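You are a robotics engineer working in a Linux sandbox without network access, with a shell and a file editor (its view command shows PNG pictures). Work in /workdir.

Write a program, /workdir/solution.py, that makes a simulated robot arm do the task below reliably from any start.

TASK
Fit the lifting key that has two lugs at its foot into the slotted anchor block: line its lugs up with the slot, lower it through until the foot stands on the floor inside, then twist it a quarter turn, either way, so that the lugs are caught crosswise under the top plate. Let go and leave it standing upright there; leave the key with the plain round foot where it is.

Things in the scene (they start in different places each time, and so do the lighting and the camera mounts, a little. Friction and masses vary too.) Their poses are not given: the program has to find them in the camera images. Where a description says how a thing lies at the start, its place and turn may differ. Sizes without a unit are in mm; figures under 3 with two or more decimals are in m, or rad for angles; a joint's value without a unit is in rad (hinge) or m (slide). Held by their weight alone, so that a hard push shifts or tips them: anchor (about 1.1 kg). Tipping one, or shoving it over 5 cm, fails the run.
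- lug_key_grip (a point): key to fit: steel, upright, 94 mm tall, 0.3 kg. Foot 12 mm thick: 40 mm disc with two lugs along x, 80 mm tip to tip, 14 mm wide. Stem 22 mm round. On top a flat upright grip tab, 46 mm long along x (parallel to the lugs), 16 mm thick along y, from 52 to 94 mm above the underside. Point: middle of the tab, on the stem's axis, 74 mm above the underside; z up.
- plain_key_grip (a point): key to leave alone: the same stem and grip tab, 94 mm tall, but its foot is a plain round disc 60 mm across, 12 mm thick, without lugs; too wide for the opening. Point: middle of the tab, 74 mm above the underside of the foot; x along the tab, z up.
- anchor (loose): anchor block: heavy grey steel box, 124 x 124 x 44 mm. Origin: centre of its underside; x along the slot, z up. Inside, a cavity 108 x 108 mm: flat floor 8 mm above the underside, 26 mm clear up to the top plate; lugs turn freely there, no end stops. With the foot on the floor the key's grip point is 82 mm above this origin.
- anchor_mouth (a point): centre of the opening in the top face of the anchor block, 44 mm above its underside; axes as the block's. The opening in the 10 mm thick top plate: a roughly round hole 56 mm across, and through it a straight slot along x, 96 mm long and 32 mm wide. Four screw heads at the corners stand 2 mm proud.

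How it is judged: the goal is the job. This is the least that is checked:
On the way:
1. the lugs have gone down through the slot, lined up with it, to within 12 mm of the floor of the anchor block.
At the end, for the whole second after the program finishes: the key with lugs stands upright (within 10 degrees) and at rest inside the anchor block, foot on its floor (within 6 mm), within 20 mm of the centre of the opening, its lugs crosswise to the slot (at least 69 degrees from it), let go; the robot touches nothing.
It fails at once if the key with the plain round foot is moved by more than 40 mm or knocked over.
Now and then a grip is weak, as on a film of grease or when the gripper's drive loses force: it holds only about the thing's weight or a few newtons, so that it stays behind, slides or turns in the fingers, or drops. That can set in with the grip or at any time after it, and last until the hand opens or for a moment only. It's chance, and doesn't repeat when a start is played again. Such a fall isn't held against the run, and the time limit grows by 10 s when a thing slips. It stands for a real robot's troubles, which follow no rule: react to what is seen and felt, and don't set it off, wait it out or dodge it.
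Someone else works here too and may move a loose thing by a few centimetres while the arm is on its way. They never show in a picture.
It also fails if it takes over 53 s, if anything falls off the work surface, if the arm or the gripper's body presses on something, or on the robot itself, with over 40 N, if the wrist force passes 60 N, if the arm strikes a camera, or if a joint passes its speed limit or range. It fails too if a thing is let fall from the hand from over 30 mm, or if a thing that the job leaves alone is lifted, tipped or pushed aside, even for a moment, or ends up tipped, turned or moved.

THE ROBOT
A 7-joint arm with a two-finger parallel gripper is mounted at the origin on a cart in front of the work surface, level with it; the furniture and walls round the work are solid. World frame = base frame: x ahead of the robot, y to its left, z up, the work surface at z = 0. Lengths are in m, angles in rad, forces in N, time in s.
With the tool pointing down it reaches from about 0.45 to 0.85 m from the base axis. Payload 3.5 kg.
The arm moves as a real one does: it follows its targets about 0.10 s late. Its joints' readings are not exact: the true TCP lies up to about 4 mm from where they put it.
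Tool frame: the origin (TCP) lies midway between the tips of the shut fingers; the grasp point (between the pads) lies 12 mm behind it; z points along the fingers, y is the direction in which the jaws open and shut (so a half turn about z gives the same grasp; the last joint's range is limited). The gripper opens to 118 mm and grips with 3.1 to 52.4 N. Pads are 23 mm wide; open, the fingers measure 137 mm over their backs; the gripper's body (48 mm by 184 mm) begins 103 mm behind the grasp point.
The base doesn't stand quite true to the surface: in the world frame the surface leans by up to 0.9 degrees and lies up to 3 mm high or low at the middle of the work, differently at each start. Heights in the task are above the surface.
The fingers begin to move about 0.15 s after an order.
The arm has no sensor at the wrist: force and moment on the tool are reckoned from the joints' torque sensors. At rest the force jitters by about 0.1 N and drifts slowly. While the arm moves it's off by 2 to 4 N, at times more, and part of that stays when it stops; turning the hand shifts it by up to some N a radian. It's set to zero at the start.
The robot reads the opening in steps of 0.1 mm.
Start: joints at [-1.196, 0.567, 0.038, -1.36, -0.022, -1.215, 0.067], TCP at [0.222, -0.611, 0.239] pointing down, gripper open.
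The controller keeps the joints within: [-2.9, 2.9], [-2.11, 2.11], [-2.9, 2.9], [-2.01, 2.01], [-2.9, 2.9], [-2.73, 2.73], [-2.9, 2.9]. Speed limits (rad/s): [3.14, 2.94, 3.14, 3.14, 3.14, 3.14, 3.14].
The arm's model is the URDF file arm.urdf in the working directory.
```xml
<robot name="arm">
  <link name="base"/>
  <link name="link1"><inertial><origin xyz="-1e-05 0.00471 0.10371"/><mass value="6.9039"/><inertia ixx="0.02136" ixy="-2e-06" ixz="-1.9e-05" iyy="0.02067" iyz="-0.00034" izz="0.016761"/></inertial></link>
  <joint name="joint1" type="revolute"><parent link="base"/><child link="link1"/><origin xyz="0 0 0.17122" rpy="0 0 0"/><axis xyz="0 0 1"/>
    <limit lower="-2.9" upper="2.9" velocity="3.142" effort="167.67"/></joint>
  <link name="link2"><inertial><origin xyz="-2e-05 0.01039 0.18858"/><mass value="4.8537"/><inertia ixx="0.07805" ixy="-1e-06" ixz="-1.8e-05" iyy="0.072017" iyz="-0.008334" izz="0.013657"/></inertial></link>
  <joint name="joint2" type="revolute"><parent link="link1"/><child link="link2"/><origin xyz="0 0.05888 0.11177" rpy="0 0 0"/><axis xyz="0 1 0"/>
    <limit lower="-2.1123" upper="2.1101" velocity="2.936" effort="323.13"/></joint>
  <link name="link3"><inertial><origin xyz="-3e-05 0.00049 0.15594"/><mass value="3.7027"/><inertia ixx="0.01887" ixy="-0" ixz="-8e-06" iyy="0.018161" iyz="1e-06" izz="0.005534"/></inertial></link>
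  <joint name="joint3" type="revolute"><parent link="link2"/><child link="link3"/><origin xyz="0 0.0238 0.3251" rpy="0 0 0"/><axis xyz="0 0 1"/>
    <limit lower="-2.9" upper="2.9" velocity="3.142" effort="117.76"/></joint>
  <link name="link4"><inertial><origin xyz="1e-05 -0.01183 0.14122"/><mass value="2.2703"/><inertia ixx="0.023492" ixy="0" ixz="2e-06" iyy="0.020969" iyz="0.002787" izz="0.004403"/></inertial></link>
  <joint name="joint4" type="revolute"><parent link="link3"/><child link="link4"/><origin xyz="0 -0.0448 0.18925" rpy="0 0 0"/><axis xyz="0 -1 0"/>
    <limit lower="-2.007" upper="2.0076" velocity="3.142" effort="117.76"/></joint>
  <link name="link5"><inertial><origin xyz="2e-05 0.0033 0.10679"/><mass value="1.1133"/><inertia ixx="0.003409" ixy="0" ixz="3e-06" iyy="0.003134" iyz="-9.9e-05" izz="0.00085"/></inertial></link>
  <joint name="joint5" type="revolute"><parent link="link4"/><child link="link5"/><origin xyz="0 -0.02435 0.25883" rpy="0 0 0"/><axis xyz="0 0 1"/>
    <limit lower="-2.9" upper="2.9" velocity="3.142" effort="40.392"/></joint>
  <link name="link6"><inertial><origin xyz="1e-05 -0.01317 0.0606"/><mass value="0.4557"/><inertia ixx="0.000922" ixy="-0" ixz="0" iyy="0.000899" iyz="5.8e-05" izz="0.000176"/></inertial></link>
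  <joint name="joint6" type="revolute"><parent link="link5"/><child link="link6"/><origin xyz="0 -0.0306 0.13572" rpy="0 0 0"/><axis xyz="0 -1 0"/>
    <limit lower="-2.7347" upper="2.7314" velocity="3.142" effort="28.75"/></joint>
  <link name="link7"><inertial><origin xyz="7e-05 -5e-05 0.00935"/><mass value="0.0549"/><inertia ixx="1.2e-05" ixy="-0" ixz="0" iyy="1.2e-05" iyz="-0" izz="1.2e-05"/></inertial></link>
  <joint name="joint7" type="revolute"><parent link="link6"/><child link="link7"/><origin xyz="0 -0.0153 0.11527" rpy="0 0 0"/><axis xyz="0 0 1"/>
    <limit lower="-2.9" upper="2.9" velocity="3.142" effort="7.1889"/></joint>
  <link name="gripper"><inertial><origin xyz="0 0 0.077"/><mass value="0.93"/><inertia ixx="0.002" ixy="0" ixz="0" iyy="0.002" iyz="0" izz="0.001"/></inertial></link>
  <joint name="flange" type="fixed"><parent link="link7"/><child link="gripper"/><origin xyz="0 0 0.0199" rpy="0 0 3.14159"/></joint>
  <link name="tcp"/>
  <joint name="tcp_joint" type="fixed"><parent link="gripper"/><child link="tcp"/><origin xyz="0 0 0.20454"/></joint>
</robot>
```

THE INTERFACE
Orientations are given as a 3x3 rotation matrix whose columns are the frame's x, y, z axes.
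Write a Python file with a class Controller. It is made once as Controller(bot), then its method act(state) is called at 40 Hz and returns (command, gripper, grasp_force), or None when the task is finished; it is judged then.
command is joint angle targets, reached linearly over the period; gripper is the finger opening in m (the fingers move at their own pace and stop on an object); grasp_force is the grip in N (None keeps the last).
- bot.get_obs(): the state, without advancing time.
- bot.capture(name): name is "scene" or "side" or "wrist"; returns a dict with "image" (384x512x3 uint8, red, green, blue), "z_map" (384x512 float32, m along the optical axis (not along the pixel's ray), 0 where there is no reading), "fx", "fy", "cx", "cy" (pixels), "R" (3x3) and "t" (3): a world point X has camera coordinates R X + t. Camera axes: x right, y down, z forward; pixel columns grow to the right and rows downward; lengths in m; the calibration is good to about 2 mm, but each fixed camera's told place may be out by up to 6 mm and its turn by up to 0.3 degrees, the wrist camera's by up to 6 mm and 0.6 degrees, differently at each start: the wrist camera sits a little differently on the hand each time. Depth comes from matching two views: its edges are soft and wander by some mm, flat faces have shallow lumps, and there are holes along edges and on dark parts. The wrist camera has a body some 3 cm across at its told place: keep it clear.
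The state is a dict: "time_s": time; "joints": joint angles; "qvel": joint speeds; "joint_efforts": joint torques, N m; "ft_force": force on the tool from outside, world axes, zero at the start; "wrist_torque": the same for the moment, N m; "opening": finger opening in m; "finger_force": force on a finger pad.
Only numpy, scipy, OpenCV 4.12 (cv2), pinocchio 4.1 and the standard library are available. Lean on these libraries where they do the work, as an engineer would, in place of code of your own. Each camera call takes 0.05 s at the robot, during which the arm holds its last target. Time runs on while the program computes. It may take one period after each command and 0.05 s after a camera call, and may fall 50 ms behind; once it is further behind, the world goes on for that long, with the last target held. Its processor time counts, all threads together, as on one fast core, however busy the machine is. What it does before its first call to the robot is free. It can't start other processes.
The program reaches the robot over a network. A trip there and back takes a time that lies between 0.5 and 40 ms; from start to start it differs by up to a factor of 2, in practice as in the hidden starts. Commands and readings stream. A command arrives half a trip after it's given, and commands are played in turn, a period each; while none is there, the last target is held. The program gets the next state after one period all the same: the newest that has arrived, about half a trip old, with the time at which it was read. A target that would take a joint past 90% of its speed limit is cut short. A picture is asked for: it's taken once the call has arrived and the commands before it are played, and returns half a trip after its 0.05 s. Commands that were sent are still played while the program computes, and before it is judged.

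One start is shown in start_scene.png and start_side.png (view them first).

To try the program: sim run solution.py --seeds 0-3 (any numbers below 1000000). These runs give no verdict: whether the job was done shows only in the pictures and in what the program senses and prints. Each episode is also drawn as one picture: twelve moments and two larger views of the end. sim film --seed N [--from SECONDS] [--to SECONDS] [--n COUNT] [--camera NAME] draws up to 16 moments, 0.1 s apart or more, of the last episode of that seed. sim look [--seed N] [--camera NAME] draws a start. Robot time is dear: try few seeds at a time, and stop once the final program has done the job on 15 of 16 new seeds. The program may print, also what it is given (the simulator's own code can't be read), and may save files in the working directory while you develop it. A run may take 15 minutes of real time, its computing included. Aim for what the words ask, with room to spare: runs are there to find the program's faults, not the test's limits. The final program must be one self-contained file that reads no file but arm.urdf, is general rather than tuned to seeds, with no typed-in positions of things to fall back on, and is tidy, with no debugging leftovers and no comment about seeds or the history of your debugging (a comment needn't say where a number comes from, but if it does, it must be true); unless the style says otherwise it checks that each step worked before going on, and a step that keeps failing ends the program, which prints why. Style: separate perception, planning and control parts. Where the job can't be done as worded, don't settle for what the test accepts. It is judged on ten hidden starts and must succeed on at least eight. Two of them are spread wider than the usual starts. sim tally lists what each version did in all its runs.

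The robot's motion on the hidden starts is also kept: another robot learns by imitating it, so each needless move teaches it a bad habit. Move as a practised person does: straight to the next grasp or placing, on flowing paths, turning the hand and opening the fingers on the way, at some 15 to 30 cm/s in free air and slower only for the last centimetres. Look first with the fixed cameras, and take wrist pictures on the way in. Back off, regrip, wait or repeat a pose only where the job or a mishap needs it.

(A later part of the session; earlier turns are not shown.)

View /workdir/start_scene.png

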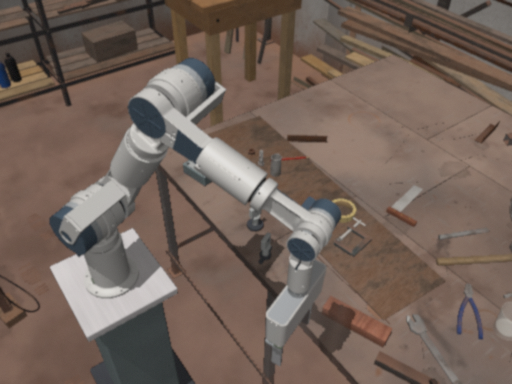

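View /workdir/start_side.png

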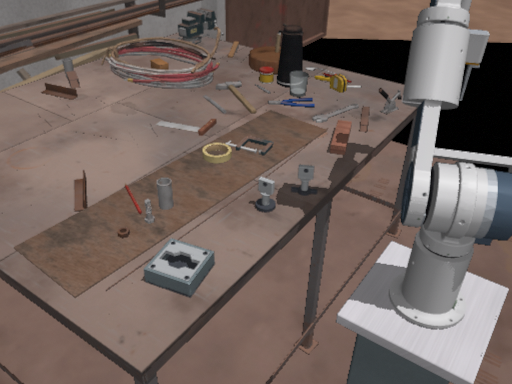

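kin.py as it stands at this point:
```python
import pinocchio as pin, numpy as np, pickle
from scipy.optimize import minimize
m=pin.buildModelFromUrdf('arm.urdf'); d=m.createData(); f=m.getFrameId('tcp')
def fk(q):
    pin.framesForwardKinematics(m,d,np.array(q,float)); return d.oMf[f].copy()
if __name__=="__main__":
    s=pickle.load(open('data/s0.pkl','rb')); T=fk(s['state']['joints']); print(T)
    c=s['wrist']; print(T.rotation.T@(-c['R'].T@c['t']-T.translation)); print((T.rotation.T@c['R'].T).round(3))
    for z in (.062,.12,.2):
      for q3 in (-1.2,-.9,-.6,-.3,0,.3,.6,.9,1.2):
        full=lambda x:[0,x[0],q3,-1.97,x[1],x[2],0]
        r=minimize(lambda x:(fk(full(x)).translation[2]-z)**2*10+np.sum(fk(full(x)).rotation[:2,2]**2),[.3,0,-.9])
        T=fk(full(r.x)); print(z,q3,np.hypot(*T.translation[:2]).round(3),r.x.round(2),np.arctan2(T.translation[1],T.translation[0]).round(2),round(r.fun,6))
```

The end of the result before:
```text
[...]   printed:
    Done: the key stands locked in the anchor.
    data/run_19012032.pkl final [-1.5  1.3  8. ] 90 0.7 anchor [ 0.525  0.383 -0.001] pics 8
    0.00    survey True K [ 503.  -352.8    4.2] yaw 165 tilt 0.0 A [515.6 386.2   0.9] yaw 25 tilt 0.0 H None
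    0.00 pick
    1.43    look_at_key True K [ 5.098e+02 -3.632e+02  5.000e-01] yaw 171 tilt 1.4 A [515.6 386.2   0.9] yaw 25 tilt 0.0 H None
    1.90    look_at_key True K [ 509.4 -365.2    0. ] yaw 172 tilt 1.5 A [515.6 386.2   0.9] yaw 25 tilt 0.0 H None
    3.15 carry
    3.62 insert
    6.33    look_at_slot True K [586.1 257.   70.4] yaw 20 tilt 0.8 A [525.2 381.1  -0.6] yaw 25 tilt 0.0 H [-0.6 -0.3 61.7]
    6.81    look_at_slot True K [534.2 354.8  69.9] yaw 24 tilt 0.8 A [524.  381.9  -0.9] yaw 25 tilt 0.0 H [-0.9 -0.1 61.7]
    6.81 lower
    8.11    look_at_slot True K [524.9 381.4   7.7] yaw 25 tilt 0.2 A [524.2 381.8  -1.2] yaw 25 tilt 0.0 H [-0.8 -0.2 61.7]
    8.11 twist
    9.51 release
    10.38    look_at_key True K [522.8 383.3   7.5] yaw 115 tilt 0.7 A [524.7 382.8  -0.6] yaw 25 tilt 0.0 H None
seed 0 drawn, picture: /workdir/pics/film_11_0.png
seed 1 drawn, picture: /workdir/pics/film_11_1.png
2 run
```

```bash
cd /workdir; cat > tr.py <<'E'
import pickle,sys,numpy as np
from kin import fk
np.set_printoptions(suppress=True,precision=1,linewidth=200)
log,pics,ev=pickle.load(open(sys.argv[1],'rb')); a,b=map(float,sys.argv[2:4]); k=int(sys.argv[4]) if len(sys.argv)>4 else 1
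for st,p,out,ph,cpu in log[::k]:
    if a<=st['time_s']<=b:
        T=fk(st['joints'])
        print(f"{st['time_s']:.2f} {ph:7s}",p[:3]*1000,np.degrees(p[3:6]),(T.translation-p[:3])*1000,'F',st['ft_force'],'M',(st['wrist_torque']*10),round(st['opening']*1000,1),round(st['finger_force'],1),f'{cpu*1000:.0f}')
E
python3 tr.py data/run_19015092.pkl 6.6 9.5; python3 tr.py data/run_19012032.pkl 7.5 9.8 2;  python3 tr.py data/run_19012032.pkl 1.8 3.8 2
```

View /workdir/pics/film_11_0.png

```text
6.60 lower   [489.9 131.  127.4] [-27.2  -0.3   0. ] [ 2.5  1.8 -2.8] F [-6.4 -0.2 -3.3] M [-0.5 10.8  1.9] 16.0 21.9 21
6.68 lower   [490.7 129.9 128.6] [-27.3  -0.4   0. ] [-0.9  2.9 -3.1] F [-6.6  0.3 -3.1] M [ 0.5 11.5  2.3] 16.0 21.9 0
6.71 lower   [491.4 128.8 129.8] [-27.5  -0.5   0. ] [-1.7  3.8 -3.8] F [-6.2  0.1 -3.5] M [ 0.1 10.4  2.2] 16.0 21.9 0
6.73 lower   [492.1 127.9 130.7] [-27.6  -0.6   0. ] [-2.3  4.8 -4.2] F [-6.3  0.2 -3.6] M [ 0.3 11.1  2.2] 16.0 21.9 0
6.76 lower   [492.7 127.1 131.2] [-27.7  -0.7   0. ] [-2.7  5.6 -4.2] F [-6.3  0.3 -3.5] M [ 0.4 11.1  2.5] 16.0 21.9 0
6.78 lower   [493.2 126.5 131.4] [-27.8  -0.7   0. ] [-2.9  6.2 -3.7] F [-7.3  1.1 -3.7] M [ 1.2 12.5  2.5] 16.0 21.9 0
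6.81 lower   [493.5 126.1 131.1] [-27.9  -0.8   0. ] [-2.8  6.  -2.7] F [-7.   0.9 -3.7] M [ 1.4 12.5  2.6] 16.0 21.9 0
6.83 lower   [493.7 125.9 130.3] [-27.9  -0.8   0. ] [-2.5  5.4 -1.2] F [-6.9  0.7 -3.9] M [ 0.7 12.1  2.5] 16.0 21.9 0
6.86 lower   [493.7 125.8 129.2] [-28.   -0.8   0. ] [-2.1  4.6  0.7] F [-6.9  0.7 -3.7] M [ 1.  12.1  2.7] 16.0 21.9 0
6.88 lower   [493.7 125.8 127.7] [-28.   -0.8   0. ] [-1.8  3.8  2.6] F [-6.5  0.9 -3.4] M [ 1.4 11.5  2.7] 16.0 21.9 1
6.91 lower   [493.7 125.8 126.1] [-28.   -0.8   0. ] [-1.5  3.1  4.5] F [-6.8  0.9 -2.8] M [ 1.4 11.8  2.7] 16.0 21.9 0
6.93 lower   [493.7 125.8 124.2] [-28.   -0.8   0. ] [-1.3  2.7  6.2] F [-7.7  0.6 -3.9] M [ 1.1 13.5  2.7] 16.0 21.9 0
6.96 lower   [493.7 125.8 122.2] [-28.   -0.8   0. ] [-0.6  2.5  8.3] F [-7.6  0.6 -3.2] M [ 1.  13.4  2.8] 16.0 21.9 0
6.98 lower   [493.7 125.8 120.1] [-28.   -0.8   0. ] [ 0.4  2.3 10.3] F [-7.   1.1 -2.6] M [ 1.6 12.5  2.8] 16.0 21.9 0
7.01 lower   [493.7 125.8 117.9] [-28.   -0.8   0. ] [ 1.3  2.1 11.9] F [-6.7  0.7 -2.9] M [ 1.1 12.2  2.7] 16.0 21.9 1
7.03 lower   [493.7 125.8 115.7] [-28.   -0.8   0. ] [ 1.8  1.8 13.1] F [-6.5  0.3 -3.2] M [ 0.4 12.   2.6] 16.0 21.9 0
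7.06 lower   [493.7 125.8 113.4] [-28.   -0.8   0. ] [ 2.   1.4 13.8] F [-7.1  0.7 -2.8] M [ 1.  12.7  2.8] 16.0 21.9 0
7.08 lower   [493.7 125.8 111.2] [-28.   -0.8   0. ] [ 2.   0.9 14. ] F [-6.9  0.7 -3. ] M [ 1.1 12.5  2.7] 16.0 21.9 0
7.11 lower   [493.7 125.8 108.9] [-28.   -0.8   0. ] [ 1.8  0.4 13.9] F [-7.2  0.5 -2.9] M [ 0.6 12.7  2.8] 16.0 21.9 0
7.13 lower   [493.7 125.8 106.7] [-28.   -0.8   0. ] [ 1.6  0.2 13.5] F [-7.1  0.9 -2.7] M [ 1.8 12.3  2.8] 16.0 21.9 0
7.16 lower   [493.7 125.8 104.4] [-28.   -0.8   0. ] [ 1.3  0.2 13.1] F [-6.9  0.6 -2.5] M [ 1.1 12.   2.5] 16.0 21.9 0
7.18 lower   [493.7 125.8 102.2] [-28.   -0.8   0. ] [ 1.   0.1 12.5] F [-6.6  1.1 -3. ] M [ 1.8 11.3  2.5] 16.0 21.9 0
7.21 lower   [493.7 125.8  99.9] [-28.   -0.8   0. ] [ 0.7  0.  12. ] F [-6.4  1.3 -3.7] M [ 2.1 11.3  2.6] 16.0 21.9 0
7.23 lower   [493.7 125.8  97.7] [-28.   -0.8   0. ] [ 0.6 -0.1 11.6] F [-5.8  1.4 -3.9] M [ 2.  10.6  2.4] 16.0 21.9 0
7.26 lower   [493.7 125.8  95.4] [-28.   -0.8   0. ] [ 0.4 -0.1 11.2] F [-5.8  0.9 -4.3] M [ 1.2 10.4  2.2] 16.0 21.9 0
7.28 lower   [493.7 125.8  93.2] [-28.   -0.8   0. ] [ 0.3 -0.2 10.9] F [-5.3  0.7 -4. ] M [0.8 9.7 2. ] 16.0 21.9 0
7.31 lower   [493.7 125.8  91. ] [-28.   -0.8   0. ] [ 0.3 -0.3 10.6] F [-5.4 -0.2 -4.3] M [-0.7 10.1  1.8] 16.0 21.9 0
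7.33 lower   [493.7 125.8  88.9] [-28.   -0.8   0. ] [ 0.2 -0.3 10.3] F [-5.9 -0.4 -4.4] M [-1.  10.8  1.8] 16.0 21.9 0
7.36 lower   [493.7 125.8  86.9] [-28.   -0.8   0. ] [ 0.2 -0.3  9.9] F [-5.9 -0.3 -4.2] M [-0.8 10.8  1.9] 16.0 21.9 0
7.38 lower   [493.7 125.8  85.1] [-28.   -0.8   0. ] [ 0.2 -0.3  9.4] F [-5.4 -0.6 -4. ] M [-1.1 10.   1.7] 16.0 21.9 1
7.41 lower   [493.7 125.8  83.5] [-28.   -0.8   0. ] [ 0.1 -0.3  8.8] F [-5.6 -0.6 -4.1] M [-1.3 10.   1.6] 16.0 21.9 0
7.43 lower   [493.7 125.8  82. ] [-28.   -0.8   0. ] [ 0.1 -0.3  8.1] F [-5.3 -1.1 -4.4] M [-2.3  9.8  1.4] 16.0 21.9 1
7.46 lower   [493.7 125.8  80.8] [-28.   -0.8   0. ] [ 0.  -0.3  7.2] F [-5.3 -1.1 -4.7] M [-2.5  9.7  1.3] 16.0 21.9 0
7.48 lower   [493.7 125.8  79.8] [-28.   -0.8   0. ] [-0.  -0.3  6.3] F [-4.7 -1.  -4.7] M [-2.3  8.9  1.3] 16.0 21.9 0
7.51 lower   [493.7 125.8  79. ] [-28.   -0.8   0. ] [-0.1 -0.4  5.3] F [-4.7 -0.2 -4.5] M [-0.8  8.6  1.5] 16.0 21.9 0
7.53 lower   [493.7 125.8  78.3] [-28.   -0.8   0. ] [-0.1 -0.4  4.4] F [-4.3 -0.3 -4.3] M [-0.8  7.9  1.3] 16.0 21.9 0
7.56 lower   [493.7 125.8  77.6] [-28.   -0.8   0. ] [-0.2 -0.4  3.7] F [-4.5 -0.  -4.2] M [-0.2  8.4  1.6] 16.0 21.9 0
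7.58 lower   [493.7 125.8  77.1] [-28.   -0.8   0. ] [-0.2 -0.4  3.1] F [-4.3 -0.1 -4.5] M [-0.4  8.2  1.5] 16.0 21.9 0
7.61 lower   [493.7 125.8  76.6] [-28.   -0.8   0. ] [-0.2 -0.4  2.6] F [-4.4  0.1 -4.5] M [-0.3  8.3  1.5] 16.0 21.9 0
7.63 lower   [493.7 125.8  76.2] [-28.   -0.8   0. ] [-0.2 -0.4  2.2] F [-4.4  0.2 -4.5] M [0.1 8.2 1.6] 16.0 21.9 0
7.66 lower   [493.7 125.8  75.8] [-28.   -0.8   0. ] [-0.1 -0.3  1.9] F [-4.1  0.3 -4.4] M [-0.   7.7  1.5] 16.0 21.9 0
7.68 lower   [493.7 125.8  75.4] [-28.   -0.8   0. ] [-0.1 -0.3  1.8] F [-4.3  0.3 -4.3] M [0.2 7.9 1.5] 16.0 21.9 0
7.71 lower   [493.7 125.8  75. ] [-28.   -0.8   0. ] [-0.  -0.2  1.7] F [-4.2  0.4 -4.5] M [0.2 7.8 1.5] 16.0 21.9 0
7.73 lower   [493.7 125.8  74.7] [-28.   -0.8   0. ] [ 0.  -0.2  1.7] F [-4.1  0.6 -4.5] M [0.4 7.8 1.5] 16.0 21.9 0
7.76 lower   [493.7 125.8  74.3] [-28.   -0.8   0. ] [ 0.1 -0.2  1.8] F [-4.   0.6 -4.5] M [0.4 7.5 1.5] 16.0 21.9 0
7.78 lower   [493.7 125.8  73.9] [-28.   -0.8   0. ] [ 0.1 -0.1  1.8] F [-3.9  0.8 -4.6] M [0.8 7.6 1.6] 16.0 21.9 0
7.81 lower   [493.7 125.8  73.5] [-28.   -0.8   0. ] [ 0.2 -0.1  1.9] F [-3.9  0.5 -4.5] M [0.5 7.5 1.5] 16.0 21.9 0
7.83 lower   [493.7 125.8  73.2] [-28.   -0.8   0. ] [ 0.2 -0.1  2. ] F [-4.   0.5 -4.1] M [0.5 7.5 1.5] 16.0 21.9 0
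7.86 lower   [493.7 125.8  72.8] [-28.   -0.8   0. ] [ 0.2 -0.1  2. ] F [-3.8  0.4 -4.1] M [0.5 7.1 1.4] 16.0 21.9 0
7.88 lower   [493.7 125.8  72.4] [-28.   -0.8   0. ] [ 0.2 -0.1  2. ] F [-3.8 -0.1 -1.5] M [-0.3  6.7  1.5] 16.0 21.9 0
7.91 twist   [493.7 125.8  74.7] [-28.   -0.8  -0. ] [ 0.5 -0.1 -0.5] F [-3.1 -0.9  6.7] M [-1.9  8.2  1.6] 16.0 21.9 22
7.98 twist   [493.7 125.8  74.7] [-27.9  -0.8  -0. ] [ 0.6 -0.7 -0.7] F [-5.3 -0.3 17.8] M [ 1.3 11.4  2.3] 16.0 22.0 0
8.01 twist   [493.7 125.8  74.7] [-27.7  -0.8  -0. ] [ 0.6 -0.7 -0.7] F [-5.4  0.1 17. ] M [ 2.  11.3  2.3] 16.0 22.0 0
8.03 twist   [493.7 125.8  74.7] [-27.2  -0.8  -0. ] [ 0.6 -0.7 -0.7] F [-5.5  0.  17.1] M [ 2.1 11.4  2.3] 16.0 22.0 0
8.06 twist   [493.7 125.8  74.7] [-26.6  -0.8  -0. ] [ 0.6 -0.7 -0.7] F [-5.3  0.1 17.1] M [ 2.  11.1  2.1] 16.0 22.0 0
8.08 twist   [493.7 125.8  74.7] [-25.6  -0.8  -0. ] [ 0.6 -0.7 -0.7] F [-5.1  0.3 17. ] M [ 2.5 10.9  1. ] 16.0 22.0 0
8.11 twist   [493.7 125.8  74.7] [-24.4  -0.8  -0. ] [ 0.6 -0.7 -0.7] F [-4.2  0.4 16.2] M [2.9 8.7 0.9] 16.0 22.0 0
8.13 twist   [493.7 125.8  74.7] [-22.9  -0.8  -0. ] [ 0.6 -0.7 -0.7] F [-3.4  0.7 15.3] M [3.7 6.7 0.8] 16.0 22.0 0
8.16 twist   [493.7 125.8  74.7] [-21.2  -0.8  -0. ] [ 0.7 -0.6 -0.7] F [-2.7  1.  14.7] M [4.7 5.  0.6] 16.0 22.0 0
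8.18 twist   [493.7 125.8  74.7] [-19.3  -0.8  -0. ] [ 0.7 -0.6 -0.7] F [-2.7  1.1 14.7] M [5.4 4.7 0.6] 16.0 22.0 0
8.21 twist   [493.7 125.8  74.7] [-17.2  -0.8  -0. ] [ 0.7 -0.6 -0.7] F [-3.4  1.  15.4] M [5.4 5.4 0.7] 16.0 22.0 0
8.23 twist   [493.7 125.8  74.7] [-15.1  -0.8  -0. ] [ 0.7 -0.6 -0.7] F [-3.7  0.2 16.3] M [3.8 6.1 0.8] 16.0 22.0 0
8.26 twist   [493.7 125.8  74.7] [-12.9  -0.8  -0. ] [ 0.7 -0.5 -0.7] F [-3.8 -0.1 17.5] M [2.8 6.1 1. ] 16.0 22.0 0
8.28 twist   [493.7 125.8  74.7] [-10.8  -0.8  -0. ] [ 0.7 -0.5 -0.7] F [-4.6  0.3 19.3] M [4.4 6.8 1.3] 16.0 22.0 0
8.31 twist   [493.7 125.8  74.7] [-8.6 -0.8 -0. ] [ 0.7 -0.5 -0.7] F [-6.2 -0.1 21.8] M [3.9 9.7 1.6] 16.0 22.0 0
8.33 twist   [493.7 125.8  74.7] [-6.5 -0.8 -0. ] [ 0.8 -0.5 -0.7] F [-6.  -1.2 23.9] M [2.5 9.6 1.4] 16.0 22.0 0
8.36 twist   [493.7 125.8  74.7] [-4.3 -0.8 -0. ] [ 0.9 -0.5 -0.8] F [-6.2 -1.5 23.9] M [ 1.7 10.2  1.4] 16.0 22.0 0
8.38 twist   [493.7 125.8  74.7] [-2.2 -0.8 -0. ] [ 1.  -0.5 -0.8] F [-7.1 -1.1 25.3] M [ 2.1 11.4  1.9] 16.0 22.0 0
8.41 twist   [493.7 125.8  74.7] [-0.  -0.8 -0. ] [ 1.1 -0.5 -0.8] F [-7.3 -1.5 25.6] M [ 1.  11.6  2.2] 16.0 22.0 0
8.43 twist   [493.7 125.9  74.7] [ 2.1 -0.8 -0. ] [ 1.1 -0.5 -0.8] F [-7.5 -2.1 27.1] M [ 0.4 12.   2.2] 16.0 22.0 0
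8.46 twist   [493.7 125.9  74.7] [ 4.3 -0.8 -0. ] [ 1.2 -0.6 -0.8] F [-7.3 -2.1 29. ] M [ 0.2 11.7  2.1] 16.0 22.1 0
8.48 twist   [493.7 125.9  74.7] [ 6.4 -0.8 -0. ] [ 1.2 -0.6 -0.8] F [-7.  -2.9 29.8] M [-1.3 11.4  1.9] 16.0 22.1 0
8.51 twist   [493.7 125.9  74.7] [ 8.6 -0.8 -0. ] [ 1.2 -0.6 -0.8] F [-6.9 -1.9 30.8] M [ 0. 11.  2.] 16.0 22.1 0
8.53 let_go_safely [493.7 125.9  74.7] [10.7 -0.8 -0. ] [ 1.3 -0.7 -0.8] F [-7.1 -2.6 31.5] M [-1.4 10.8  2. ] 16.0 22.0 1
8.56 let_go_safely [493.7 125.9  74.7] [12.6 -0.8 -0. ] [ 1.3 -0.7 -0.8] F [-7.8 -2.4 32.9] M [-0.6 12.4  2.5] 16.0 22.1 0
8.58 let_go_safely [493.7 125.9  74.7] [14.3 -0.8 -0. ] [ 1.3 -0.7 -0.9] F [-7.5 -3.5 32.5] M [-3.5 11.7  2.5] 16.0 22.0 1
8.61 let_go_safely [493.7 125.9  74.7] [15.6 -0.8 -0. ] [ 1.3 -0.8 -0.9] F [-8.  -4.2 33.7] M [-4.  12.6  2.5] 16.0 22.1 0
8.63 let_go_safely [493.7 125.9  74.7] [16.5 -0.8 -0. ] [ 1.3 -0.8 -0.8] F [-8.3 -4.5 30.5] M [-4.5 13.3  3. ] 16.0 22.0 0
8.66 let_go_safely [493.7 125.9  74.7] [16.9 -0.8 -0. ] [ 1.3 -0.8 -0.8] F [-8.7 -4.7 28.4] M [-4.8 13.8  3.4] 16.0 22.0 0
8.68 let_go_safely [493.7 125.9  74.7] [17.1 -0.8 -0. ] [ 1.3 -0.8 -0.8] F [-8.7 -4.7 27.7] M [-5.2 13.9  3.4] 16.0 22.0 0
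8.71 let_go_safely [493.7 125.9  74.7] [17.1 -0.8 -0. ] [ 1.3 -0.8 -0.8] F [-8.7 -4.7 29.1] M [-4.8 14.   3.5] 16.0 22.0 0
8.73 let_go_safely [493.7 125.9  74.7] [17.1 -0.8 -0. ] [ 1.3 -0.8 -0.8] F [-8.3 -4.7 29.8] M [-4.8 13.4  3.3] 16.0 22.0 0
8.76 let_go_safely [493.7 125.9  74.7] [17.1 -0.8 -0. ] [ 1.3 -0.8 -0.8] F [-8.2 -4.6 30.1] M [-5.  13.3  3.2] 16.0 22.0 0
8.78 let_go_safely [493.7 125.9  74.7] [17.1 -0.8 -0. ] [ 1.3 -0.8 -0.8] F [-8.3 -4.8 30.7] M [-5.  13.4  3.3] 16.0 22.0 0
8.81 let_go_safely [493.7 125.9  74.7] [17.1 -0.8 -0. ] [ 1.3 -0.8 -0.8] F [-8.5 -4.8 30.9] M [-4.9 13.5  3.3] 16.0 22.0 0
8.83 let_go_safely [493.7 125.9  74.5] [17.1 -0.8 -0. ] [ 1.3 -0.8 -0.6] F [-8.6 -4.7 31. ] M [-5.  13.6  3.3] 16.0 22.0 0
8.86 let_go_safely [493.7 125.9  74.3] [17.1 -0.8 -0. ] [ 1.3 -0.8 -0.5] F [-8.5 -4.8 31.2] M [-5.  13.5  3.3] 16.0 22.0 0
8.88 let_go_safely [493.7 125.9  74.1] [17.1 -0.8 -0. ] [ 1.3 -0.8 -0.2] F [-8.5 -4.8 31.2] M [-5.  13.5  3.3] 16.0 22.0 1
8.91 let_go_safely [493.7 125.9  73.7] [17.1 -0.8 -0. ] [ 1.3 -0.8  0.2] F [-8.5 -5.  31.5] M [-5.3 13.5  3.3] 16.0 22.0 0
8.93 let_go_safely [493.7 125.9  73.2] [17.1 -0.8 -0. ] [ 1.3 -0.8  0.7] F [-8.6 -5.1 31.7] M [-5.7 13.5  3.2] 16.0 22.0 0
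8.96 let_go_safely [493.7 125.9  72.7] [17.1 -0.8 -0. ] [ 1.3 -0.8  1.2] F [-8.5 -5.4 32.1] M [-6.5 13.6  3.3] 16.0 22.0 0
8.98 let_go_safely [493.7 125.9  72. ] [17.1 -0.8 -0. ] [ 1.3 -0.8  1.9] F [-10.2  -6.1  33.9] M [-7.8 17.1  3.3] 16.0 22.0 0
9.01 let_go_safely [493.7 125.9  71.2] [17.1 -0.8 -0. ] [ 1.3 -0.8  2.6] F [-10.9  -6.1  34.4] M [-8.3 18.6  3.5] 16.0 22.0 1
9.03 let_go_safely [493.7 125.9  70.4] [17.1 -0.8 -0. ] [ 1.4 -0.8  3.5] F [-11.9  -6.1  33.9] M [-7.6 21.1  3.5] 16.0 22.0 0
9.06 let_go_safely [493.7 125.9  69.6] [17.1 -0.8 -0. ] [ 1.4 -0.8  4.3] F [-13.2  -6.3  34.2] M [-8.3 23.8  3.8] 16.0 22.0 0
9.08 let_go_safely [493.7 125.9  68.6] [17.1 -0.8 -0. ] [ 1.4 -0.8  5.2] F [-14.6  -6.9  35.5] M [-9.7 26.9  3.8] 16.0 22.0 0
9.11 release [493.7 125.9  74.4] [17.1 -0.8 -0. ] [ 1.4 -0.8 -0.5] F [-15.9  -7.5  37.7] M [-11.   29.8   4.2] 16.0 22.0 0
9.13 release [493.7 125.9  74.4] [17.1 -0.8 -0. ] [ 1.5 -0.9 -0.6] F [-18.2  -8.2  46.6] M [-12.9  33.6   3.9] 16.0 22.0 0
9.16 release [493.7 125.9  74.4] [17.1 -0.8 -0. ] [ 1.5 -1.  -0.6] F [-17.8  -6.1  47.4] M [-7.8 33.2  4.1] 16.0 22.0 0
9.18 release [493.7 125.9  74.4] [17.1 -0.8 -0. ] [ 1.5 -1.  -0.6] F [-17.9  -5.4  47. ] M [-6.2 33.4  4.1] 16.0 22.0 0
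9.21 release [493.7 125.9  74.4] [17.1 -0.8 -0. ] [ 1.5 -1.  -0.6] F [-16.9  -5.7  40.1] M [-7.  31.3  4. ] 16.0 22.0 0
9.23 release [493.7 125.9  74.4] [17.1 -0.8 -0. ] [ 1.5 -1.  -0.5] F [-15.6  -5.7  30.9] M [-7.4 29.   4.1] 16.0 22.0 0
9.26 release [493.7 125.9  74.4] [17.1 -0.8 -0. ] [ 1.5 -1.  -0.5] F [-14.8  -5.8  28.2] M [-7.7 27.2  4.3] 16.0 22.0 1
9.28 release [493.7 125.9  74.4] [17.1 -0.8 -0. ] [ 1.3 -0.9 -0.8] F [-9.3 -4.9 -2.3] M [-8.8 16.1  4.6] 17.5 0.0 1
9.31 find_key_again [493.7 125.9  74.4] [17.1 -0.8 -0. ] [ 1.2 -1.  -0.8] F [-9.4 -5.4  0.8] M [-9.2 16.2  4.5] 21.0 0.0 0
9.33 find_key_again [493.7 125.9  74.5] [17.1 -0.8 -0. ] [ 0.9 -1.1 -1.1] F [-9.4 -5.  -1.3] M [-8.8 16.   4.5] 25.3 0.0 0
9.36 find_key_again [493.7 125.9  74.8] [17.1 -0.8 -0. ] [ 0.8 -1.1 -1.4] F [-9.  -4.6 -0. ] M [-8.4 15.4  4.3] 30.2 0.0 0
9.38 find_key_again [493.7 125.9  75.5] [17.1 -0.8 -0. ] [ 0.8 -1.2 -2.1] F [-9.  -5.  -1.1] M [-8.8 15.5  4.3] 35.5 0.0 1
9.41 find_key_again [493.7 125.9  76.5] [17.1 -0.8 -0. ] [ 0.8 -1.1 -3.1] F [-9.3 -4.6 -0.4] M [-8.7 15.8  4.4] 41.0 0.0 0
9.43 find_key_again [493.6 125.9  77.9] [17.1 -0.8 -0. ] [ 0.8 -1.1 -4.5] F [-9.2 -5.3 -0.8] M [-9.  16.   4.5] 46.7 0.0 0
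9.46 find_key_again [493.6 125.9  79.8] [17.1 -0.8 -0. ] [ 0.8 -1.1 -6.4] F [-9.1 -4.8 -0.5] M [-8.7 15.7  4.6] 52.0 0.0 0
9.48 find_key_again [493.6 125.8  82.2] [17.1 -0.8 -0. ] [ 0.9 -1.1 -8.8] F [-9.1 -5.3 -1.4] M [-9.3 15.7  4.3] 55.2 0.0 0
7.51 lower   [523.8 381.7  86.2] [25.  -1.1 -0. ] [ 0.9 -0.4 10.2] F [-0.2  8.1 -2.6] M [ 1.8 -0.3  6.8] 16.0 21.9 0
7.56 lower   [523.8 381.7  82.1] [25.  -1.1 -0. ] [ 0.8 -0.5  9.7] F [-0.   8.  -2.6] M [ 1.8 -0.4  6.7] 16.0 21.9 0
7.61 lower   [523.8 381.7  78.6] [25.  -1.1 -0. ] [ 0.8 -0.6  8.7] F [ 0.2  8.6 -3.2] M [2. 0. 7.] 16.0 21.9 0
7.66 lower   [523.8 381.7  76. ] [25.  -1.1 -0. ] [ 0.7 -0.7  7.2] F [ 1.   7.8 -3.2] M [ 1.8 -0.2  6.3] 16.0 21.9 0
7.71 lower   [523.8 381.7  74.2] [25.  -1.1 -0. ] [ 0.5 -0.8  5.3] F [ 1.5  8.3 -3. ] M [ 1.9 -0.7  6.7] 16.0 21.9 0
7.76 lower   [523.8 381.7  72.8] [25.  -1.1 -0. ] [ 0.4 -0.9  3.6] F [ 1.8  8.  -2.3] M [ 1.9 -1.4  6.6] 16.0 21.9 0
7.81 lower   [523.8 381.7  71.8] [25.  -1.1 -0. ] [ 0.4 -1.   2.6] F [ 1.9  8.1 -2.4] M [ 1.9 -1.3  6.5] 16.0 21.9 0
7.86 lower   [523.8 381.7  71. ] [25.  -1.1 -0. ] [ 0.4 -0.9  1.9] F [ 1.7  7.9 -2.3] M [ 1.9 -1.1  6.4] 16.0 21.9 0
7.91 lower   [523.8 381.7  70.2] [25.  -1.1 -0. ] [ 0.5 -0.9  1.7] F [ 1.8  7.9 -2.4] M [ 1.9 -1.   6.4] 16.0 21.9 0
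7.96 lower   [523.8 381.7  69.5] [25.  -1.1 -0. ] [ 0.6 -0.8  1.8] F [ 2.   7.5 -2.2] M [ 1.8 -1.3  6. ] 16.0 21.9 0
8.01 lower   [523.8 381.7  68.7] [25.  -1.1 -0. ] [ 0.7 -0.7  2. ] F [ 2.2  7.6 -1.9] M [ 1.9 -1.4  5.9] 16.0 21.9 0
8.06 lower   [523.8 381.7  68. ] [25.  -1.1 -0. ] [ 0.7 -0.7  2.1] F [ 1.9  7.7 -1.7] M [ 2.  -1.4  6.1] 16.0 21.9 0
8.11 twist   [523.8 381.7  69.9] [25.  -1.1 -0. ] [ 0.8 -0.7 -0.5] F [2.4 7.9 3.9] M [ 2.2 -1.3  6.1] 16.0 21.9 24
8.21 twist   [523.8 381.7  69.9] [25.3 -1.1 -0. ] [ 1.3 -0.3 -0.8] F [2.9 7.6 9.3] M [ 0.2 -1.2  6.3] 16.0 22.0 0
8.26 twist   [523.8 381.7  69.9] [26.4 -1.1 -0. ] [ 1.2 -0.2 -0.8] F [3.1 7.2 9.1] M [-0.9 -1.7  6.5] 16.0 22.0 0
8.31 twist   [523.8 381.7  69.9] [28.5 -1.1 -0. ] [ 1.2 -0.2 -0.8] F [2.6 8.4 9.2] M [2.6 0.1 5.7] 16.0 22.0 0
8.36 twist   [523.8 381.7  69.9] [31.7 -1.1 -0. ] [ 1.1 -0.1 -0.8] F [1.2 9.2 9. ] M [6.  3.  5.1] 16.0 22.0 0
8.41 twist   [523.9 381.7  69.9] [35.7 -1.1 -0. ] [ 1.1 -0.1 -0.9] F [ 0.7 10.3  8.4] M [6.  3.8 6. ] 16.0 22.0 0
8.46 twist   [523.9 381.7  69.9] [40.  -1.1 -0. ] [ 1.1 -0.1 -0.9] F [-0.  10.   7.8] M [5.3 4.2 6.1] 16.0 22.0 0
8.51 twist   [523.9 381.7  69.9] [44.3 -1.1 -0. ] [ 1.  -0.1 -0.9] F [-0.3 10.1  7.7] M [5.3 3.9 6.1] 16.0 22.0 0
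8.56 twist   [524.  381.7  69.9] [48.6 -1.1 -0. ] [ 0.9 -0.1 -0.9] F [-0.6 10.4  7.9] M [5.3 3.1 6.4] 16.0 22.0 0
8.61 twist   [524.  381.7  69.9] [52.9 -1.1 -0. ] [ 0.6  0.3 -0.9] F [-0.9 11.3 10. ] M [5.6 3.1 6.9] 16.0 22.0 0
8.66 twist   [524.  381.8  69.9] [57.2 -1.1 -0. ] [ 0.3  0.6 -0.9] F [-1.2 11.  12.5] M [5.7 3.2 6.5] 16.0 22.0 0
8.71 twist   [524.  381.8  69.9] [61.5 -1.1 -0. ] [ 0.   0.9 -0.9] F [-1.4 10.7 15.7] M [6.1 3.  6.2] 16.0 22.0 0
8.76 twist   [524.1 381.8  69.9] [65.8 -1.1 -0. ] [-0.3  1.2 -1. ] F [-1.5 11.5 18. ] M [6.1 3.4 6.5] 16.0 22.0 0
8.81 twist   [524.1 381.8  69.9] [70.1 -1.1 -0. ] [-0.6  1.5 -1. ] F [-1.8 11.8 21.6] M [6.8 2.9 6.6] 16.0 22.0 0
8.86 twist   [524.1 381.8  69.9] [74.4 -1.1 -0. ] [-0.8  1.8 -0.9] F [-2.5 11.1 19.1] M [6.7 2.2 6.6] 16.0 22.0 0
8.91 twist   [524.1 381.8  69.9] [78.7 -1.1 -0. ] [-1.2  2.1 -0.9] F [-2.9 10.5 13.6] M [6.4 1.1 6.5] 16.0 22.0 0
8.96 twist   [524.2 381.8  69.9] [83.  -1.1 -0. ] [-1.6  2.2 -0.8] F [-3.6 11.6  8.7] M [6.4 1.8 6.9] 16.0 22.0 0
9.01 twist   [524.2 381.8  69.9] [87.3 -1.1 -0. ] [-1.8  2.2 -0.8] F [-2.4 11.6  4.1] M [6.6 0.7 5.8] 16.0 22.0 0
9.06 twist   [524.2 381.8  69.9] [91.6 -1.1 -0. ] [-2.1  1.9 -0.8] F [-2.5 11.2  4.9] M [6.7 0.8 5.4] 16.0 22.0 0
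9.11 twist   [524.3 381.8  69.9] [95.9 -1.1 -0. ] [-2.1  1.9 -0.8] F [-3.6  9.9  5.3] M [6.7 1.5 5.3] 16.0 22.0 1
9.16 twist   [524.3 381.8  69.9] [100.2  -1.1  -0. ] [-2.1  2.  -0.8] F [-3.4  9.5  6.7] M [7.5 1.3 4.5] 16.0 22.0 0
9.21 twist   [524.3 381.8  69.9] [104.5  -1.1  -0. ] [-2.1  2.  -0.8] F [-3.8  9.9  7.2] M [6.8 1.3 4.5] 16.0 22.0 0
9.26 twist   [524.3 381.8  69.9] [108.4  -1.1  -0. ] [-2.1  1.9 -0.8] F [-4.2 10.4  6.6] M [6.2 0.9 4.6] 16.0 22.0 0
9.31 twist   [524.4 381.8  69.9] [111.4  -1.1  -0. ] [-1.9  1.9 -0.8] F [-4.5 11.2  5.8] M [6.3 0.5 4.4] 16.0 22.0 0
9.36 twist   [524.4 381.8  69.9] [113.4  -1.1  -0. ] [-1.8  1.9 -0.8] F [-4.8 10.3  6.5] M [7.  0.5 4.1] 16.0 22.0 0
9.41 twist   [524.4 381.8  69.9] [114.4  -1.1  -0. ] [-1.7  1.9 -0.7] F [-5.  10.4  5.8] M [6.7 0.3 4. ] 16.0 22.0 0
9.46 twist   [524.4 381.8  69.9] [114.6  -1.1  -0. ] [-1.6  2.  -0.7] F [-4.6  9.6  5.9] M [7.  0.2 3.3] 16.0 22.0 0
9.51 release [524.4 381.8  69.9] [114.6  -1.1  -0. ] [-1.5  2.  -0.7] F [-4.4  9.5  6.3] M [7.4 0.1 3.1] 16.0 22.0 0
9.56 release [524.4 381.8  69.9] [114.6  -1.1  -0. ] [-1.5  2.  -0.7] F [-4.4  9.7  6.3] M [ 7.5 -0.1  3. ] 16.0 22.0 0
9.61 release [524.4 381.8  69.9] [114.6  -1.1  -0. ] [-1.5  2.  -0.7] F [-4.5  9.9  6.2] M [ 7.7 -0.1  3. ] 16.0 22.0 0
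9.66 release [524.4 381.8  69.9] [114.6  -1.1  -0. ] [-1.5  2.  -0.7] F [-4.5  9.7  6.3] M [ 7.8 -0.2  2.9] 16.0 22.0 0
9.71 release [524.4 381.8  69.9] [114.6  -1.1  -0. ] [-2.1  1.6 -0.9] F [-5.8  9.1  1.3] M [2.6 1.7 3.3] 20.9 0.0 1
9.76 release [524.4 381.8  70.4] [114.6  -1.1  -0. ] [-2.9  1.  -1.8] F [-6.   9.2  1.1] M [3.  1.6 3.6] 30.2 0.0 0
1.80 pick    [ 498.2 -372.7  139.7] [-12.6   0.    0. ] [-23.7 -10.4  19.1] F [ 1.   5.5 -0.8] M [2.1 0.4 4. ] 60.0 0.0 0
1.85 pick    [ 504.4 -369.   134.3] [-10.9   0.    0. ] [-20.8  -7.4  16.2] F [ 1.2  5.4 -0.8] M [1.9 0.1 3.9] 60.0 0.0 0
1.90 pick    [ 508.4 -366.2  130.6] [-9.9  0.   0. ] [-16.2  -4.9  12.5] F [ 3.2  4.5 -0.2] M [ 1.3 -1.2  4. ] 60.0 0.0 13
2.00 pick    [ 510.5 -364.4  128.1] [-9.4  0.   0. ] [-7.4  0.6  4.5] F [3.2 6.3 0.9] M [ 1.4 -2.5  5.2] 60.0 0.0 0
2.05 pick    [ 511.  -363.6  126.1] [-8.9  0.   0. ] [-5.3  0.6  4.7] F [2.8 6.1 0.9] M [ 1.3 -1.6  5.3] 60.0 0.0 0
2.10 pick    [ 510.8 -363.6  123.4] [-8.4  0.   0. ] [-2.8  0.6  6. ] F [2.7 5.7 0.5] M [ 1.5 -0.9  5.1] 60.0 0.0 0
2.15 pick    [ 510.5 -363.6  119.5] [-8.1  0.   0. ] [-1.1  0.6  8.2] F [2.  5.9 0. ] M [ 1.6 -0.5  4.9] 60.0 0.0 0
2.20 pick    [ 510.4 -363.6  114.3] [-8.  0.  0.] [ 0.3 -0.  11.6] F [ 1.9  5.5 -0.3] M [1.8 0.  4.7] 60.0 0.0 0
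2.25 pick    [ 510.4 -363.6  107.9] [-8.  0.  0.] [ 1.9 -1.3 15.5] F [2.5 6.3 0.4] M [ 1.7 -0.5  5.6] 60.0 0.0 0
2.30 pick    [ 510.4 -363.6  100.8] [-8.  0.  0.] [ 3.4 -2.3 18.8] F [2.5 6.1 0.9] M [ 1.2 -0.8  5.6] 60.0 0.0 1
2.35 pick    [ 510.4 -363.6   93.3] [-8.  0.  0.] [ 3.4 -2.3 20. ] F [2.7 6.2 0.1] M [ 1.7 -0.2  5.7] 60.0 0.0 0
2.40 pick    [ 510.4 -363.6   85.8] [-8.  0.  0.] [ 2.7 -1.8 19.7] F [ 2.6  7.  -0.2] M [ 2.  -0.2  6.3] 60.0 0.0 0
2.45 pick    [ 510.4 -363.6   78.8] [-8.  0.  0.] [ 1.8 -1.2 18.2] F [ 2.2  7.2 -0.4] M [ 2.  -0.1  6.3] 60.0 0.0 0
2.50 pick    [ 510.4 -363.6   72.8] [-8.  0.  0.] [ 1.2 -0.7 15.9] F [ 1.3  6.9 -1. ] M [2.  0.4 5.6] 60.0 0.0 0
2.55 pick    [ 510.4 -363.6   68.1] [-8.  0.  0.] [ 0.7 -0.4 12.9] F [ 1.6  6.7 -0.8] M [ 1.8 -0.1  5.7] 60.0 0.0 0
2.60 pick    [ 510.4 -363.6   64.8] [-8.  0.  0.] [ 0.3 -0.1  9.4] F [ 1.7  6.9 -1.6] M [2.1 0.4 5.9] 60.0 0.0 0
2.65 pick    [ 510.4 -363.6   63. ] [-8.  0.  0.] [0.  0.  5.9] F [ 1.8  6.8 -0.9] M [ 1.8 -0.1  5.7] 60.0 0.0 0
2.70 pick    [ 510.4 -363.6   62.2] [-8.  0.  0.] [-0.1  0.2  2.8] F [ 1.6  6.8 -1.2] M [2.  0.  5.7] 60.0 0.0 0
2.75 pick    [ 510.4 -363.6   62. ] [-8.  0.  0.] [-0.2  0.2  0.7] F [ 1.7  6.8 -1.7] M [2.1 0.4 5.7] 60.0 0.0 0
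2.80 pick    [ 510.4 -363.6   62. ] [-8.  0.  0.] [-0.1  0.1 -0.2] F [ 1.4  7.1 -1.5] M [2.2 0.5 5.9] 60.0 0.0 0
2.85 pick    [ 510.4 -363.6   62. ] [-8.  0.  0.] [ 0.1  0.  -0.3] F [ 1.5  7.  -0.8] M [2.1 0.4 5.8] 60.0 0.0 0
2.90 pick    [ 510.4 -363.6   62. ] [-8.  0.  0.] [ 0.2 -0.  -0.3] F [ 1.3  7.  -1. ] M [2.1 0.5 5.8] 55.0 0.0 1
2.95 pick    [ 510.4 -363.6   62. ] [-8.  0.  0.] [ 0.2 -0.1 -0.3] F [ 1.3  7.  -1.1] M [2.2 0.5 5.8] 45.6 0.0 0
3.00 pick    [ 510.4 -363.6   62. ] [-8.  0.  0.] [ 0.2 -0.1 -0.3] F [ 1.1  7.  -0.9] M [2.2 0.4 5.8] 34.8 0.0 0
3.05 pick    [ 510.4 -363.6   62. ] [-8.  0.  0.] [ 0.2 -0.1 -0.3] F [ 1.3  7.  -1. ] M [2.1 0.5 5.8] 23.5 0.0 0
3.10 pick    [ 510.4 -363.6   62. ] [-8.  0.  0.] [ 0.2 -0.  -0.3] F [1.4 7.7 0.3] M [ 3.2 -0.1  5.7] 16.0 21.9 0
3.15 carry   [ 510.4 -363.6   62. ] [-8.  0.  0.] [ 0.2 -0.  -0.3] F [ 1.4  7.5 -0.7] M [3.  0.3 5.8] 16.0 21.9 1
3.20 carry   [ 510.4 -363.6   62.5] [-8.  0.  0.] [ 0.2 -0.  -0.8] F [ 1.4  7.5 -0.7] M [2.8 0.3 5.7] 16.0 21.9 0
3.25 carry   [ 510.4 -363.6   64.1] [-8.  0.  0.] [ 0.2 -0.  -2.3] F [ 1.5  7.4 -0.8] M [2.8 0.4 5.7] 16.0 21.9 0
3.30 carry   [ 510.4 -363.6   67.3] [-8.  0.  0.] [ 0.2 -0.  -5.6] F [ 1.2  7.2 -0.7] M [2.8 0.5 5.7] 16.0 21.9 0
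3.35 carry   [ 510.4 -363.6   72.5] [-8.  0.  0.] [  0.2  -0.  -10.8] F [ 1.5  6.6 -4.9] M [1.7 0.1 5.7] 16.0 21.9 0
3.40 carry   [ 510.4 -363.6   79.6] [-8.  0.  0.] [ -0.3   0.3 -16.7] F [ 1.9  6.2 -5.2] M [ 1.2 -0.8  5.5] 16.0 21.9 0
3.45 carry   [ 510.4 -363.6   88. ] [-8.  0.  0.] [ -2.4   1.6 -22. ] F [ 1.7  6.8 -5.4] M [ 1.7 -0.   5.8] 16.0 21.9 0
3.50 carry   [ 510.4 -363.6   97.2] [-8.  0.  0.] [ -4.4   2.9 -25.4] F [ 1.6  7.8 -7.2] M [3.4 2.3 6.3] 16.0 21.9 0
3.55 carry   [ 510.4 -363.6  106.3] [-8.  0.  0.] [ -4.4   2.9 -25.9] F [ 3.3  8.3 -6.2] M [3.1 1.2 7.2] 16.0 21.9 0
3.60 carry   [ 510.4 -363.6  114.5] [-8.  0.  0.] [ -3.3   2.2 -24.1] F [ 3.9  7.  -5.1] M [ 2.  -0.2  6.7] 16.0 21.9 0
3.65 insert  [ 510.5 -363.5  121.3] [-8.  0.  0.] [ -2.7   1.6 -21. ] F [ 2.9  6.3 -4.6] M [1.9 0.2 5.9] 16.0 21.9 0
3.70 insert  [ 511.3 -362.6  126.2] [-7.9  0.   0. ] [ -3.2   0.5 -16.9] F [ 2.6  6.5 -5.3] M [2.5 1.3 5.9] 16.0 21.9 1
3.75 insert  [ 513.5 -360.3  129.2] [-7.8  0.   0. ] [ -5.1  -2.  -12.2] F [ 2.8  7.3 -5.2] M [2.8 1.5 6.4] 16.0 21.9 0
3.80 insert  [ 517.4 -356.3  130.6] [-7.6  0.   0. ] [-8.2 -6.  -7.4] F [ 2.   7.8 -5.3] M [2.7 2.2 6.9] 16.0 21.9 0
```

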